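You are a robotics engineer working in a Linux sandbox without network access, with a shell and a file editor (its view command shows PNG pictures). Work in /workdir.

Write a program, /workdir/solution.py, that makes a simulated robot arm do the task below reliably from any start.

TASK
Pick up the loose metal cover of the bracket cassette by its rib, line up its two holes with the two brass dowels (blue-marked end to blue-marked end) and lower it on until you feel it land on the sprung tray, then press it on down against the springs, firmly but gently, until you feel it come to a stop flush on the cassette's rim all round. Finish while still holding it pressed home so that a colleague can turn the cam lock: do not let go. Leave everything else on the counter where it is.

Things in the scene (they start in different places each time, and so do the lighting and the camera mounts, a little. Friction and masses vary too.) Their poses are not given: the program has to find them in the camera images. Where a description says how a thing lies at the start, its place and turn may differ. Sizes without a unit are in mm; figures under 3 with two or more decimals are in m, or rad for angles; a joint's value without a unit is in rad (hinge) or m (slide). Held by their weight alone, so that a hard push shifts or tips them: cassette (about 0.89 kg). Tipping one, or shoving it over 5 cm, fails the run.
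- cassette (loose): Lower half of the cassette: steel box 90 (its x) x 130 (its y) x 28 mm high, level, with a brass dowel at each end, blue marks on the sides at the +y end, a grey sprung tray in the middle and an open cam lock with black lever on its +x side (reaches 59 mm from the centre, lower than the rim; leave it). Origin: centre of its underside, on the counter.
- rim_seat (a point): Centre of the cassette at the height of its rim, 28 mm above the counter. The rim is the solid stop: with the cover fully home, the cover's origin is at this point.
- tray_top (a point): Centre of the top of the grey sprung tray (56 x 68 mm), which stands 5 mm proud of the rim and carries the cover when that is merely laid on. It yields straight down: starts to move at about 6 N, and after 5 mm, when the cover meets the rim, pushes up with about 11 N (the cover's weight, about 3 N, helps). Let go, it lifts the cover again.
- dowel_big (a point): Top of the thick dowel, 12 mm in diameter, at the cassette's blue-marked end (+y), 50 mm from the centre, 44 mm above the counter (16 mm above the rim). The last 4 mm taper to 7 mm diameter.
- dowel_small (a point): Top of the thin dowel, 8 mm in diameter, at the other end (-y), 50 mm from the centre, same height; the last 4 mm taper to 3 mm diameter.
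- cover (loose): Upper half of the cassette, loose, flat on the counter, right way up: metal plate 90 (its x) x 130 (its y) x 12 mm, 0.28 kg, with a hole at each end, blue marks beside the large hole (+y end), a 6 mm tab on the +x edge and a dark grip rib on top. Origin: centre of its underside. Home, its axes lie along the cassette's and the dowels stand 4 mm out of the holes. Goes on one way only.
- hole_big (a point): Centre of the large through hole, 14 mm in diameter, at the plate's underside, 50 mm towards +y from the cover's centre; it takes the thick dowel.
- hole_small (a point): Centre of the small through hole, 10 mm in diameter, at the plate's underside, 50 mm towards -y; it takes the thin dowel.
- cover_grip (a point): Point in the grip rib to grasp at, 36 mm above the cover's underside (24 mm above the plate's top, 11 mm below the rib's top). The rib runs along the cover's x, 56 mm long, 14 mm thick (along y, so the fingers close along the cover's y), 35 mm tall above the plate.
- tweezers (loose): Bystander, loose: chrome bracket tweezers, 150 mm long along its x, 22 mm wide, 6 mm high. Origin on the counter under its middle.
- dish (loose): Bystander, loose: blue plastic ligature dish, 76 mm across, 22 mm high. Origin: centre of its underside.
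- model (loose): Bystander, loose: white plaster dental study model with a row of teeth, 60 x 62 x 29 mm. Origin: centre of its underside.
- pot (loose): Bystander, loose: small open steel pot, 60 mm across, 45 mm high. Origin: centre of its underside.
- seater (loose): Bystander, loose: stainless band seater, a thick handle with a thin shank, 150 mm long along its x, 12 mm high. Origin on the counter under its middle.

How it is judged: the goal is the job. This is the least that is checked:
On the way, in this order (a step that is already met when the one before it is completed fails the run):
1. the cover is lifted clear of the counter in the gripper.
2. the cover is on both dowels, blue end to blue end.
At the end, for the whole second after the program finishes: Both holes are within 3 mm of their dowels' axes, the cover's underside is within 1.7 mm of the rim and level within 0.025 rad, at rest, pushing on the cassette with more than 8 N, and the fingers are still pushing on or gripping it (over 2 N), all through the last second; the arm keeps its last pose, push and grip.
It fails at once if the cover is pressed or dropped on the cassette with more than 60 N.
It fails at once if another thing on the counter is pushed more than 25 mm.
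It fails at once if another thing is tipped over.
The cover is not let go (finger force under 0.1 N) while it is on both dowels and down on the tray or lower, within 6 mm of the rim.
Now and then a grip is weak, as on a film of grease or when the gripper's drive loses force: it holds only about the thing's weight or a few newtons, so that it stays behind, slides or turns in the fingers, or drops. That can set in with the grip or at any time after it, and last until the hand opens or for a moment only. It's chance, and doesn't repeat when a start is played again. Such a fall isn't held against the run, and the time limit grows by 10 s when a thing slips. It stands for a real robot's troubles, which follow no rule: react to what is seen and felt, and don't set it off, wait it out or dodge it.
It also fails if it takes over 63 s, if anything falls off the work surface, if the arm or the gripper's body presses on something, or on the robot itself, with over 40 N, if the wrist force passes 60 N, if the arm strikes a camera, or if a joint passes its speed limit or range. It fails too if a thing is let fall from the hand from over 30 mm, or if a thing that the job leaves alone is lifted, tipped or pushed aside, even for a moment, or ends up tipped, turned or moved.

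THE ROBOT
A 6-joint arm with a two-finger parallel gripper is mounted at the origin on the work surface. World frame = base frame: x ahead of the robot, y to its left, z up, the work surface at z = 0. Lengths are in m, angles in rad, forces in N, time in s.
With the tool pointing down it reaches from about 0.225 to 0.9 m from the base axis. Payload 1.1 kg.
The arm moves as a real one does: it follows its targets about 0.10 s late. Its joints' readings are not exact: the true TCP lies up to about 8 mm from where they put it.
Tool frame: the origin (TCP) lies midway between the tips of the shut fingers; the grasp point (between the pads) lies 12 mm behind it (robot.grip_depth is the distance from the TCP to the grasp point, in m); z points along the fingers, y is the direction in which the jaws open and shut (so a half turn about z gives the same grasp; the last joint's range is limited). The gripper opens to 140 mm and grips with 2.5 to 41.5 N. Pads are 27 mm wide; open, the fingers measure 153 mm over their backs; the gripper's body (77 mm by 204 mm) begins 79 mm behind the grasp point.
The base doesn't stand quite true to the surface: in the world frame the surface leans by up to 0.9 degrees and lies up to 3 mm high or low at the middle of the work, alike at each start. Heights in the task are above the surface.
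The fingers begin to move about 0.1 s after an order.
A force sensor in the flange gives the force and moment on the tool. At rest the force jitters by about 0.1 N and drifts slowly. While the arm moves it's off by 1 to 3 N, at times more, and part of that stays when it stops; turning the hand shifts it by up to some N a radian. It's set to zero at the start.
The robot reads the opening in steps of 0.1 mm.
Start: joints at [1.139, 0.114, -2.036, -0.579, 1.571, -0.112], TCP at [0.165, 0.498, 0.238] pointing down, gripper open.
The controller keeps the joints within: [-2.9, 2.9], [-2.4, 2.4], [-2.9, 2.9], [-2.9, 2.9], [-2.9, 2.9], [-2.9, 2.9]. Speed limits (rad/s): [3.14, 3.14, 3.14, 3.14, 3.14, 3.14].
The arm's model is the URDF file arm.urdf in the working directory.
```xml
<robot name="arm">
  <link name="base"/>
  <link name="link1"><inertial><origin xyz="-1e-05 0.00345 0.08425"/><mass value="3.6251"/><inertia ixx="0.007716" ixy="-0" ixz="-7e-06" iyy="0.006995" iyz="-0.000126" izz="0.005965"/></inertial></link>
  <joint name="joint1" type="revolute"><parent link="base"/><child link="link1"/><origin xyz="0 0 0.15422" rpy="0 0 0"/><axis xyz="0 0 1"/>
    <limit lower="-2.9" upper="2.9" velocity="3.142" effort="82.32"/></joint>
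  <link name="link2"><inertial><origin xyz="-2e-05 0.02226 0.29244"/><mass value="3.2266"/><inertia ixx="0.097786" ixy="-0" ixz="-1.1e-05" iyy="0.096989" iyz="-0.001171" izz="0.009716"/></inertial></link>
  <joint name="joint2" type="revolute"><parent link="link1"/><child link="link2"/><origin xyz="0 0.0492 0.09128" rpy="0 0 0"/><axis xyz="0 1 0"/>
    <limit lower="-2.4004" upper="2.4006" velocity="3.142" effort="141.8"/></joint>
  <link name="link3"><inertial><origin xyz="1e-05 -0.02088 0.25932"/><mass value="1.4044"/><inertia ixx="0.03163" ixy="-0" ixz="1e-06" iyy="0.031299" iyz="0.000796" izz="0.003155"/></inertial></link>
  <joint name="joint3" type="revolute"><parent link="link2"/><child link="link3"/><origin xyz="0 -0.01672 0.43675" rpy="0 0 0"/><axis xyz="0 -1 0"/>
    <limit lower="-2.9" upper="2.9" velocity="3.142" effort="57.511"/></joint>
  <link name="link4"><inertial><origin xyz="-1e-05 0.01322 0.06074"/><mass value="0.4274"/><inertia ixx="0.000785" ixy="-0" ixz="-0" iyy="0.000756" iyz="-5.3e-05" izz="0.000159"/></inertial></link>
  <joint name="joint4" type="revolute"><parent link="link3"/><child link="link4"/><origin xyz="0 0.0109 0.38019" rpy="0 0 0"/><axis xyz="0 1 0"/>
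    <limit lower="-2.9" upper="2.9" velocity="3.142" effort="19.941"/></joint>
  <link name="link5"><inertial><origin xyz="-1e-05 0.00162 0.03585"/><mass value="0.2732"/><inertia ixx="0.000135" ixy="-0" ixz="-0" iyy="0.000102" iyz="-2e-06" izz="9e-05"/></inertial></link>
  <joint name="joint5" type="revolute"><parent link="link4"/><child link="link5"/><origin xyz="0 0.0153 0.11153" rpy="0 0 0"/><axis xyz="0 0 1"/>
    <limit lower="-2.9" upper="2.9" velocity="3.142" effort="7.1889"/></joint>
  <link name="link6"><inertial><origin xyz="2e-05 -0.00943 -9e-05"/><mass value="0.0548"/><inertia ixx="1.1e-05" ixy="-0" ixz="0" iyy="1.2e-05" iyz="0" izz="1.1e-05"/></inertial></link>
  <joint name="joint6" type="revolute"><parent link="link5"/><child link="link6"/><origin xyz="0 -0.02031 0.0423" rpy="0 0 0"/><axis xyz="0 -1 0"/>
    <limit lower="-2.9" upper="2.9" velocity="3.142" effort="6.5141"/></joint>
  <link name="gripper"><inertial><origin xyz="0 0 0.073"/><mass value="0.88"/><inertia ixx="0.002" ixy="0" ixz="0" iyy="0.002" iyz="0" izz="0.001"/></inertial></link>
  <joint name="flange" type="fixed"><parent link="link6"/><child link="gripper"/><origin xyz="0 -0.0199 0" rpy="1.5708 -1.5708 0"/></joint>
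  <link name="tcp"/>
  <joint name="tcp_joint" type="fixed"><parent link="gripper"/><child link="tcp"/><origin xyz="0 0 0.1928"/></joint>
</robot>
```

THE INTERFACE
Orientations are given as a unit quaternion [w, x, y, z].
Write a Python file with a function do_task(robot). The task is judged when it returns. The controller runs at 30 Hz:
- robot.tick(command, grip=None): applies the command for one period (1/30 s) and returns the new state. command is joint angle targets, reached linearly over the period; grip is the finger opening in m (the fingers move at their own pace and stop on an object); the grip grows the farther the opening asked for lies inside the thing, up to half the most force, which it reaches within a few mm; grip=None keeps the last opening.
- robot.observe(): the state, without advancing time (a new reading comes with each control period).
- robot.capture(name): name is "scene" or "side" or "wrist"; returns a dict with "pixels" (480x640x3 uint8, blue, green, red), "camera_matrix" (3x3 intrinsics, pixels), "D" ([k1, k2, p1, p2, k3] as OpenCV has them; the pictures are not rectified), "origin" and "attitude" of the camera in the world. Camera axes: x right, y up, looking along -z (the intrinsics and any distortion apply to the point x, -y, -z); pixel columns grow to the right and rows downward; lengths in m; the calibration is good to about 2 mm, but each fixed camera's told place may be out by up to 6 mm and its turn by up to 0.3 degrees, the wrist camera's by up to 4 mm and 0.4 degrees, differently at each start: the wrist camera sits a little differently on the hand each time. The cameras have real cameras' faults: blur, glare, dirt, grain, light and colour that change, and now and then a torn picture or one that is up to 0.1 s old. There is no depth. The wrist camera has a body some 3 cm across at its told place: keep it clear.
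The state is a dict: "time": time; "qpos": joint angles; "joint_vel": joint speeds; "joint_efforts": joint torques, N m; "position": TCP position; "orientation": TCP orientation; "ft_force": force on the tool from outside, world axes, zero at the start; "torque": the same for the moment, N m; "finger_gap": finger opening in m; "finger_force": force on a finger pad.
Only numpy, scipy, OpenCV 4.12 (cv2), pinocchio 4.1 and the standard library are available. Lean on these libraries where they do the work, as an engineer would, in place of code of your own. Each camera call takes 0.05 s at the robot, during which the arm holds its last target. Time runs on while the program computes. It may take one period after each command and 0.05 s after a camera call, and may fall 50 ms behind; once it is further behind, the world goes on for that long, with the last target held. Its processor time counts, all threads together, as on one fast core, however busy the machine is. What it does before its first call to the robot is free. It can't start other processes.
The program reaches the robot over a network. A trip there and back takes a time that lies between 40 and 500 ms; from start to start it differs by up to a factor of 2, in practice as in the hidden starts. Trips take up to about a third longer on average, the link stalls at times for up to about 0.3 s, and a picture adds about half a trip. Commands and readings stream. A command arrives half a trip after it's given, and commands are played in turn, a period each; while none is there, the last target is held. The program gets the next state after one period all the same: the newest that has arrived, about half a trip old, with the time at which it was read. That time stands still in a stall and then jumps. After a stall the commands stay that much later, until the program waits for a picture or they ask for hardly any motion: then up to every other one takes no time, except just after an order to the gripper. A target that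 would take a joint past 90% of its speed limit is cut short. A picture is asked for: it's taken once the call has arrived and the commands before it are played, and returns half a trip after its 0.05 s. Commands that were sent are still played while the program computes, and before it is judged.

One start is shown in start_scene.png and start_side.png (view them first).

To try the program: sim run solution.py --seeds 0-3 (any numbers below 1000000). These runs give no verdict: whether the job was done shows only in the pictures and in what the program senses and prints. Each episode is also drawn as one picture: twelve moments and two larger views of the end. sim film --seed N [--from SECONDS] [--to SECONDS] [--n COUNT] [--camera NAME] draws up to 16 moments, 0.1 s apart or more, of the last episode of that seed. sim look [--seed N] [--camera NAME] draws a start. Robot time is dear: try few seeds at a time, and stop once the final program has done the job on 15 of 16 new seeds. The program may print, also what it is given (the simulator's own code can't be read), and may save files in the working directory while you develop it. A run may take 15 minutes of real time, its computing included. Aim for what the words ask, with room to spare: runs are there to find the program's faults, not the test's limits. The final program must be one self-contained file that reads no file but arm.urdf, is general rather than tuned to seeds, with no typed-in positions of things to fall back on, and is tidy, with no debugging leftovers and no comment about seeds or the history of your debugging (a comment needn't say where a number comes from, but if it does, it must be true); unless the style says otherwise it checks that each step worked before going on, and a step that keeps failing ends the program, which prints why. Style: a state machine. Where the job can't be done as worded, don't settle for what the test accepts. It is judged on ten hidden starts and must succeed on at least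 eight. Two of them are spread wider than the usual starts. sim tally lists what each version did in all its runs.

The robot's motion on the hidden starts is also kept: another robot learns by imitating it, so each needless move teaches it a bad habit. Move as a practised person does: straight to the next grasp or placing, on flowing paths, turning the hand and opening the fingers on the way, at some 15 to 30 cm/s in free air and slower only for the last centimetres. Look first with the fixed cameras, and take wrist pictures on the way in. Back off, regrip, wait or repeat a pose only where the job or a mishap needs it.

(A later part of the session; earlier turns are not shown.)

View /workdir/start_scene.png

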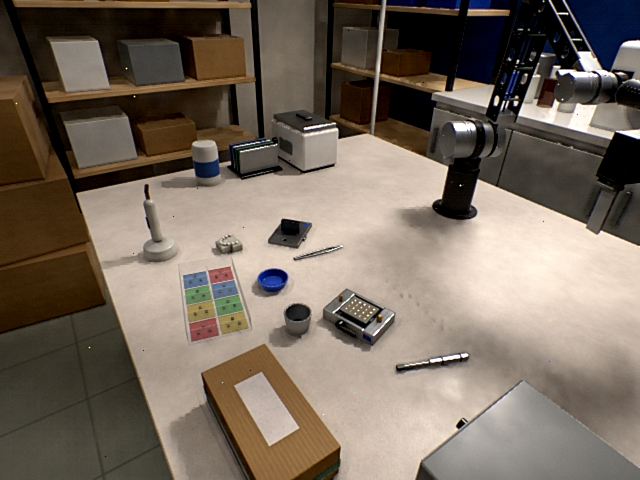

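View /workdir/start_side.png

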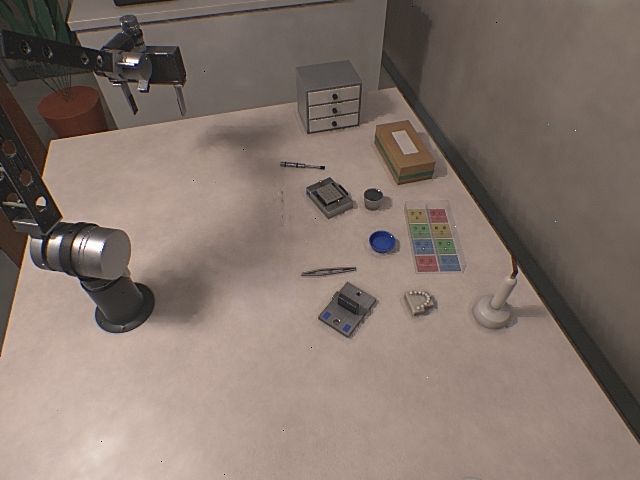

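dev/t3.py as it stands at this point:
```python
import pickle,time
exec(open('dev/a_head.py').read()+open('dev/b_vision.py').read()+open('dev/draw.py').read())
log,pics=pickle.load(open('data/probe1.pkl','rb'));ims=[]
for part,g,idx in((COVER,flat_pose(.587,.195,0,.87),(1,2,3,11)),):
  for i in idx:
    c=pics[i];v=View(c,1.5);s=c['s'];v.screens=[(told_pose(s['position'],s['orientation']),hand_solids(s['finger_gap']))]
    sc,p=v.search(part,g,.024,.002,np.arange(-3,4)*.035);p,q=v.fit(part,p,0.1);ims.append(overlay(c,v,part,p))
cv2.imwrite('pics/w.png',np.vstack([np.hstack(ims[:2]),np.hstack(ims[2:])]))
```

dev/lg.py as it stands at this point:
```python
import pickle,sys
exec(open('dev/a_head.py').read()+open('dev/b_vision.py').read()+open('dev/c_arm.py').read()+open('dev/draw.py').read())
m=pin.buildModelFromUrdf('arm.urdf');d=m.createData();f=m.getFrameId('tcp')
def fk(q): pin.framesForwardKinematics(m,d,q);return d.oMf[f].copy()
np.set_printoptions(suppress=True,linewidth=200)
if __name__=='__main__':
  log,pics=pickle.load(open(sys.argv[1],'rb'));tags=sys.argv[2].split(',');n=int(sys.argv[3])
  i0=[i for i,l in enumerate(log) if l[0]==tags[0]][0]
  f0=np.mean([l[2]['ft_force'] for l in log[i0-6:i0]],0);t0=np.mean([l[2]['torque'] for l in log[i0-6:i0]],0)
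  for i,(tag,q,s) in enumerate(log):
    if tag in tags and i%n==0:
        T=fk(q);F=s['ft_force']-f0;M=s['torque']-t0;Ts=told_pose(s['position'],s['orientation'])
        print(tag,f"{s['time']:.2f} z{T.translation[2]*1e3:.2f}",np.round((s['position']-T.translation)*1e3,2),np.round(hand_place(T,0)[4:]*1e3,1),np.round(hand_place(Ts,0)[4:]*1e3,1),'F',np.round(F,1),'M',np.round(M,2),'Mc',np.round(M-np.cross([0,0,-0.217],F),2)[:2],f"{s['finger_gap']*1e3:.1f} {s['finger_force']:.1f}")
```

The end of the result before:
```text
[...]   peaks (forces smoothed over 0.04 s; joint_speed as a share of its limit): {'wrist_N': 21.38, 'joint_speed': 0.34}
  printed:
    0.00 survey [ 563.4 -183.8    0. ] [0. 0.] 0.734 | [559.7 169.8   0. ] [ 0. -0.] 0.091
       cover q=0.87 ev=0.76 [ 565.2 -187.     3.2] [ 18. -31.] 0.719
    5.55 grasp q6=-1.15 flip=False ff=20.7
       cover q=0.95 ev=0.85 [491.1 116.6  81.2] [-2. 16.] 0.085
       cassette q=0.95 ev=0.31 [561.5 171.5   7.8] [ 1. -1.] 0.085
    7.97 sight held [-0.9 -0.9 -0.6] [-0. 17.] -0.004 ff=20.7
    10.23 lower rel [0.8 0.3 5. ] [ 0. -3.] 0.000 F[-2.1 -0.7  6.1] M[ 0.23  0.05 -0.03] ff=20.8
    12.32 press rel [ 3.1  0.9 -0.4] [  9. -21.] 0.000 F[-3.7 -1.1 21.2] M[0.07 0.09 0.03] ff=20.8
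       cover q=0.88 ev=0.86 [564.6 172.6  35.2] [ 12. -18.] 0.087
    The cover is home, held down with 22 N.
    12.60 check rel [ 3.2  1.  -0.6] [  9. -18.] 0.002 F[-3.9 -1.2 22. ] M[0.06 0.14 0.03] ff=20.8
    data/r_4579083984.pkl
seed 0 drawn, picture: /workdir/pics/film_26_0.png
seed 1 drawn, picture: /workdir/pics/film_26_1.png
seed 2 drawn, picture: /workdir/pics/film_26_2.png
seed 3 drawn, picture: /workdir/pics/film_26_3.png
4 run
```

```bash
cd /workdir; export OMP_NUM_THREADS=1 OPENBLAS_NUM_THREADS=1; sed -i 's/f0=np.mean.*$/i0+=int(sys.argv[4]);f0=np.mean([l[2]["ft_force"] for l in log[i0-6:i0]],0);t0=np.mean([l[2]["torque"] for l in log[i0-6:i0]],0)/; s/z{T.translation\[2\]\*1e3:.2f}"/{np.round(T.translation*1e3,1)}"/' dev/lg.py; python dev/lg.py data/r_4578796195.pkl lower,press,check 3 38
python - <<'E'
import pickle,cv2,numpy as np
ims=[]
for n in '4577976042 4578796195 4578097551 4579083984'.split():
    log,pics=pickle.load(open(f'data/r_{n}.pkl','rb'));ims.append(cv2.resize(pics[-1]['pixels'][150:370,200:480],None,fx=3.4,fy=3.4,interpolation=cv2.INTER_CUBIC))
cv2.imwrite('pics/w.png',np.vstack([np.hstack(ims[:2]),np.hstack(ims[2:])]))
E
```

View /workdir/pics/w.png

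View /workdir/pics/film_26_1.png

```text
lower 7.99 [550.4 118.4 106.4] [-0.68 -0.84  0.57] [ 0.1 -0.1] [ 0.2 -0.8] F [ 1.2 -0.   0.7] M [ 0.   -0.01 -0.02] Mc [0.01 0.26] 13.9 20.7
lower 8.10 [553.9 124.4 106.2] [-4.31 -6.91  0.46] [ 0.4 -0.5] [ 0.1 -0.3] F [ 0.8 -0.1  0.7] M [ 0.01 -0.01 -0.  ] Mc [0.03 0.17] 13.9 20.7
lower 8.19 [561.2 136.8 104.8] [-11.58 -19.11   1.27] [ 1.1 -1.4] [0.  0.5] F [ 0.5  0.3 -0. ] M [-0.06  0.02 -0.02] Mc [-0.11  0.12] 13.9 20.7
lower 8.30 [571.  153.4 101.5] [-18.67 -32.01   4.36] [ 2.1 -2.6] [ 0.  -0.1] F [-1.  -0.4  1. ] M [-0.1   0.06 -0.01] Mc [-0.02 -0.15] 13.9 20.7
lower 8.38 [580.9 170.   96.7] [-23.15 -40.41   8.91] [ 3.  -3.8] [ 0.2 -1.4] F [-0.6 -0.4  1.3] M [-0.07  0.04  0.01] Mc [ 0.  -0.1] 13.9 20.7
lower 8.47 [588.1 182.3  91.3] [-21.94 -38.8   12.48] [ 3.7 -4.7] [ 1.3 -3.3] F [ 0.7  0.2 -0.8] M [-0.03  0.01 -0.01] Mc [-0.08  0.15] 13.9 20.7
lower 8.60 [591.7 188.4  86.7] [-13.08 -23.36  11.61] [ 4.  -5.2] [ 2.8 -4.8] F [-0.5  2.4 -0.7] M [ 0.05 -0.01  0.  ] Mc [-0.47 -0.13] 13.9 20.7
lower 8.70 [592.5 189.6  83.5] [ -5.89 -10.44   9.1 ] [ 4.1 -5.3] [ 3.7 -5.1] F [ 0.6  0.7 -0.7] M [ 0.1  -0.06 -0.01] Mc [-0.06  0.07] 13.9 20.7
lower 8.78 [592.5 189.6  83.1] [-2.5  -3.34  4.63] [ 4.1 -5.3] [ 3.5 -2.8] F [ 1.   1.5 -0.7] M [ 0.1  -0.04  0.  ] Mc [-0.22  0.16] 13.9 20.7
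lower 8.89 [592.5 189.6  81.5] [-0.84 -0.2   2.06] [ 4.1 -5.3] [ 3.5 -2.7] F [-0.   0.1 -0.1] M [ 0.03 -0.04  0.01] Mc [ 0.02 -0.04] 13.9 20.7
lower 8.99 [592.5 189.6  79.9] [-0.52 -0.08  2.72] [ 4.1 -5.3] [ 3.6 -3.5] F [-0.2  0.5 -0.4] M [-0.    0.01  0.01] Mc [-0.1  -0.03] 13.9 20.7
lower 9.08 [592.5 189.6  78.3] [0.14 0.07 4.47] [ 4.1 -5.3] [ 4.2 -6.1] F [ 0.4 -0.1  0.1] M [-0.   -0.01  0.01] Mc [0.01 0.07] 13.9 20.7
lower 9.20 [592.5 189.6  76.7] [0.56 0.16 4.59] [ 4.1 -5.3] [ 4.4 -6.9] F [0.5 0.3 0.6] M [ 0.01 -0.01 -0.01] Mc [-0.05  0.09] 13.9 20.7
lower 9.29 [592.5 189.6  75.1] [0.72 0.19 4.6 ] [ 4.1 -5.3] [ 4.4 -7. ] F [0.  1.5 0.2] M [ 0.01 -0.01  0.  ] Mc [-0.32 -0.  ] 13.9 20.7
lower 9.39 [592.5 189.6  73.5] [0.44 0.13 4.23] [ 4.1 -5.3] [ 4.2 -6.2] F [-0.3  0.5 -0.3] M [0.02 0.   0.  ] Mc [-0.09 -0.05] 13.9 20.7
lower 9.50 [592.5 189.6  71.9] [0.2  0.08 3.83] [ 4.1 -5.3] [ 4.1 -5.7] F [ 0.4  0.2 -0.1] M [-0.01  0.01 -0.  ] Mc [-0.06  0.1 ] 13.9 20.7
lower 9.60 [592.5 189.6  70.3] [0.11 0.09 3.75] [ 4.1 -5.3] [ 4.2 -5.5] F [0.4 0.9 0.6] M [ 0.02 -0.   -0.01] Mc [-0.18  0.07] 13.9 20.7
lower 9.70 [592.5 189.6  68.7] [0.07 0.08 3.7 ] [ 4.1 -5.3] [ 4.1 -5.4] F [0.6 0.6 0.8] M [ 0.01 -0.    0.01] Mc [-0.12  0.14] 13.9 20.7
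lower 9.80 [592.5 189.6  67.1] [0.04 0.07 3.68] [ 4.1 -5.3] [ 4.1 -5.4] F [-0.5  0.1  1.2] M [-0.   -0.01 -0.01] Mc [-0.02 -0.12] 13.9 20.7
lower 9.88 [592.5 189.6  65.5] [0.02 0.06 3.93] [ 4.1 -5.3] [ 4.1 -5.3] F [-0.3  0.2  0.2] M [-0.    0.01 -0.  ] Mc [-0.05 -0.05] 13.9 20.7
lower 9.97 [592.5 189.6  63.9] [0.01 0.06 4.05] [ 4.1 -5.3] [ 4.1 -5.3] F [-0.4  0.3 -0.4] M [-0.01  0.01 -0.01] Mc [-0.08 -0.08] 13.9 20.7
lower 10.09 [592.5 189.6  62.3] [0.   0.06 3.78] [ 4.1 -5.3] [ 4.1 -5.3] F [0.7 0.3 0.1] M [ 0.01  0.   -0.01] Mc [-0.06  0.15] 13.9 20.7
lower 10.19 [592.5 189.6  61. ] [0.66 0.28 4.5 ] [ 4.1 -5.3] [ 4.9 -7.7] F [-2.3 -0.2  7. ] M [-0.03  0.6   0.06] Mc [0.   0.11] 13.9 20.7
press 10.30 [592.4 189.6  60.2] [0.85 0.31 3.93] [ 4.2 -5.3] [ 5. -8.] F [-2.9 -1.   8.2] M [-0.03  0.75  0.04] Mc [0.18 0.12] 13.9 20.7
press 10.39 [592.2 189.6  59.4] [1.3  0.42 3.5 ] [ 4.6 -5.3] [ 5.2 -8.8] F [-3.8 -0.7  9.5] M [-0.01  0.77  0.02] Mc [ 0.15 -0.05] 13.9 20.7
press 10.49 [592.  189.6  58.7] [1.73 0.49 3.53] [ 4.8 -5.3] [ 5.5 -9.6] F [-3.7 -0.6 10.5] M [-0.03  0.76  0.02] Mc [ 0.1  -0.04] 13.9 20.7
press 10.59 [591.8 189.6  58.1] [2.02 0.53 3.7 ] [ 5.  -5.3] [  5.7 -10.4] F [-3.8 -0.7 10.7] M [-0.09  0.79  0.02] Mc [ 0.06 -0.03] 13.9 20.7
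press 10.70 [591.6 189.5  57.5] [2.21 0.55 3.78] [ 5.  -5.3] [  5.9 -11. ] F [-3.8 -1.1 11.5] M [-0.13  0.78  0.02] Mc [ 0.1  -0.05] 13.9 20.7
press 10.80 [591.4 189.5  56.9] [2.63 0.66 4.15] [ 5.3 -5.3] [  6.3 -12.3] F [-4.1 -1.4 12.7] M [-0.13  0.78  0.03] Mc [ 0.18 -0.11] 13.9 20.8
press 10.90 [591.2 189.4  56.4] [3.09 0.81 4.54] [ 5.7 -5.3] [  6.7 -13.6] F [-3.9 -1.7 14.4] M [-0.12  0.81  0.03] Mc [ 0.25 -0.03] 13.9 20.8
press 11.00 [590.9 189.3  56. ] [3.51 0.96 4.86] [ 6.2 -5.3] [  7.1 -14.9] F [-4.1 -2.3 14.7] M [-0.16  0.79  0.02] Mc [ 0.34 -0.09] 13.9 20.8
press 11.10 [590.7 189.2  55.6] [3.86 1.12 5.13] [ 6.8 -5.3] [  7.5 -16.1] F [-4.4 -2.2 16.1] M [-0.18  0.81  0.02] Mc [ 0.3  -0.14] 13.9 20.8
press 11.20 [590.5 189.1  55.3] [4.16 1.27 5.34] [ 7.5 -5.3] [  8.1 -16.9] F [-4.2 -2.2 16. ] M [-0.18  0.76  0.  ] Mc [ 0.29 -0.14] 13.9 20.8
press 11.29 [590.2 189.   55. ] [4.26 1.31 5.35] [ 8.1 -5.4] [  8.6 -17.1] F [-4.1 -2.5 16.1] M [-0.21  0.74  0.01] Mc [ 0.33 -0.15] 13.9 20.7
press 11.39 [590.  188.8  54.7] [4.43 1.4  5.49] [ 8.8 -5.6] [  9.4 -17.7] F [-4.4 -2.2 17. ] M [-0.22  0.8  -0.01] Mc [ 0.25 -0.15] 13.9 20.7
press 11.49 [589.7 188.7  54.4] [4.66 1.51 5.71] [ 9.2 -5.7] [ 10.3 -18.5] F [-4.6 -2.1 17.4] M [-0.22  0.79  0.  ] Mc [ 0.24 -0.2 ] 13.9 20.7
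press 11.59 [589.5 188.6  54.1] [4.9  1.62 5.92] [ 9.7 -5.9] [ 11.1 -19.4] F [-4.7 -2.  18.1] M [-0.19  0.79 -0.  ] Mc [ 0.25 -0.23] 13.9 20.7
press 11.69 [589.2 188.5  53.9] [5.15 1.71 6.1 ] [10.  -6.1] [ 11.8 -20.2] F [-4.4 -1.6 18.2] M [-0.17  0.76 -0.02] Mc [ 0.18 -0.21] 13.9 20.7
press 11.79 [589.  188.4  53.7] [5.38 1.78 6.26] [10.3 -6.2] [ 12.5 -21. ] F [-3.9 -1.4 18.2] M [-0.17  0.7  -0.02] Mc [ 0.15 -0.14] 13.9 20.7
press 11.90 [588.8 188.4  53.5] [5.58 1.84 6.43] [10.4 -6.2] [ 13.1 -21.9] F [-3.3 -0.9 18.3] M [-0.13  0.58 -0.05] Mc [ 0.07 -0.14] 13.9 20.7
press 12.00 [588.6 188.3  53.4] [5.74 1.87 6.6 ] [10.4 -6.2] [ 13.5 -22.7] F [-2.4 -1.5 18. ] M [-0.12  0.52 -0.05] Mc [ 0.21 -0.01] 13.9 20.7
press 12.10 [588.5 188.3  53.2] [5.86 1.93 6.79] [10.7 -6.2] [ 13.8 -23.3] F [-2.4 -0.8 18.3] M [-0.12  0.5  -0.03] Mc [ 0.06 -0.02] 13.9 20.7
press 12.19 [588.4 188.2  53. ] [5.97 1.97 6.98] [10.7 -6.2] [ 14.  -23.7] F [-2.4 -0.9 19.2] M [-0.12  0.55 -0.03] Mc [0.07 0.02] 13.9 20.7
press 12.30 [588.3 188.2  52.8] [6.09 2.   7.13] [10.7 -6.2] [ 14.3 -24.2] F [-2.8 -0.5 20.2] M [-0.14  0.65 -0.05] Mc [-0.03  0.05] 13.9 20.7
press 12.40 [588.1 188.2  52.7] [6.23 2.02 7.23] [10.7 -6.2] [ 14.4 -24.6] F [-3.  -1.2 21. ] M [-0.17  0.75 -0.05] Mc [0.1  0.09] 13.9 20.7
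```

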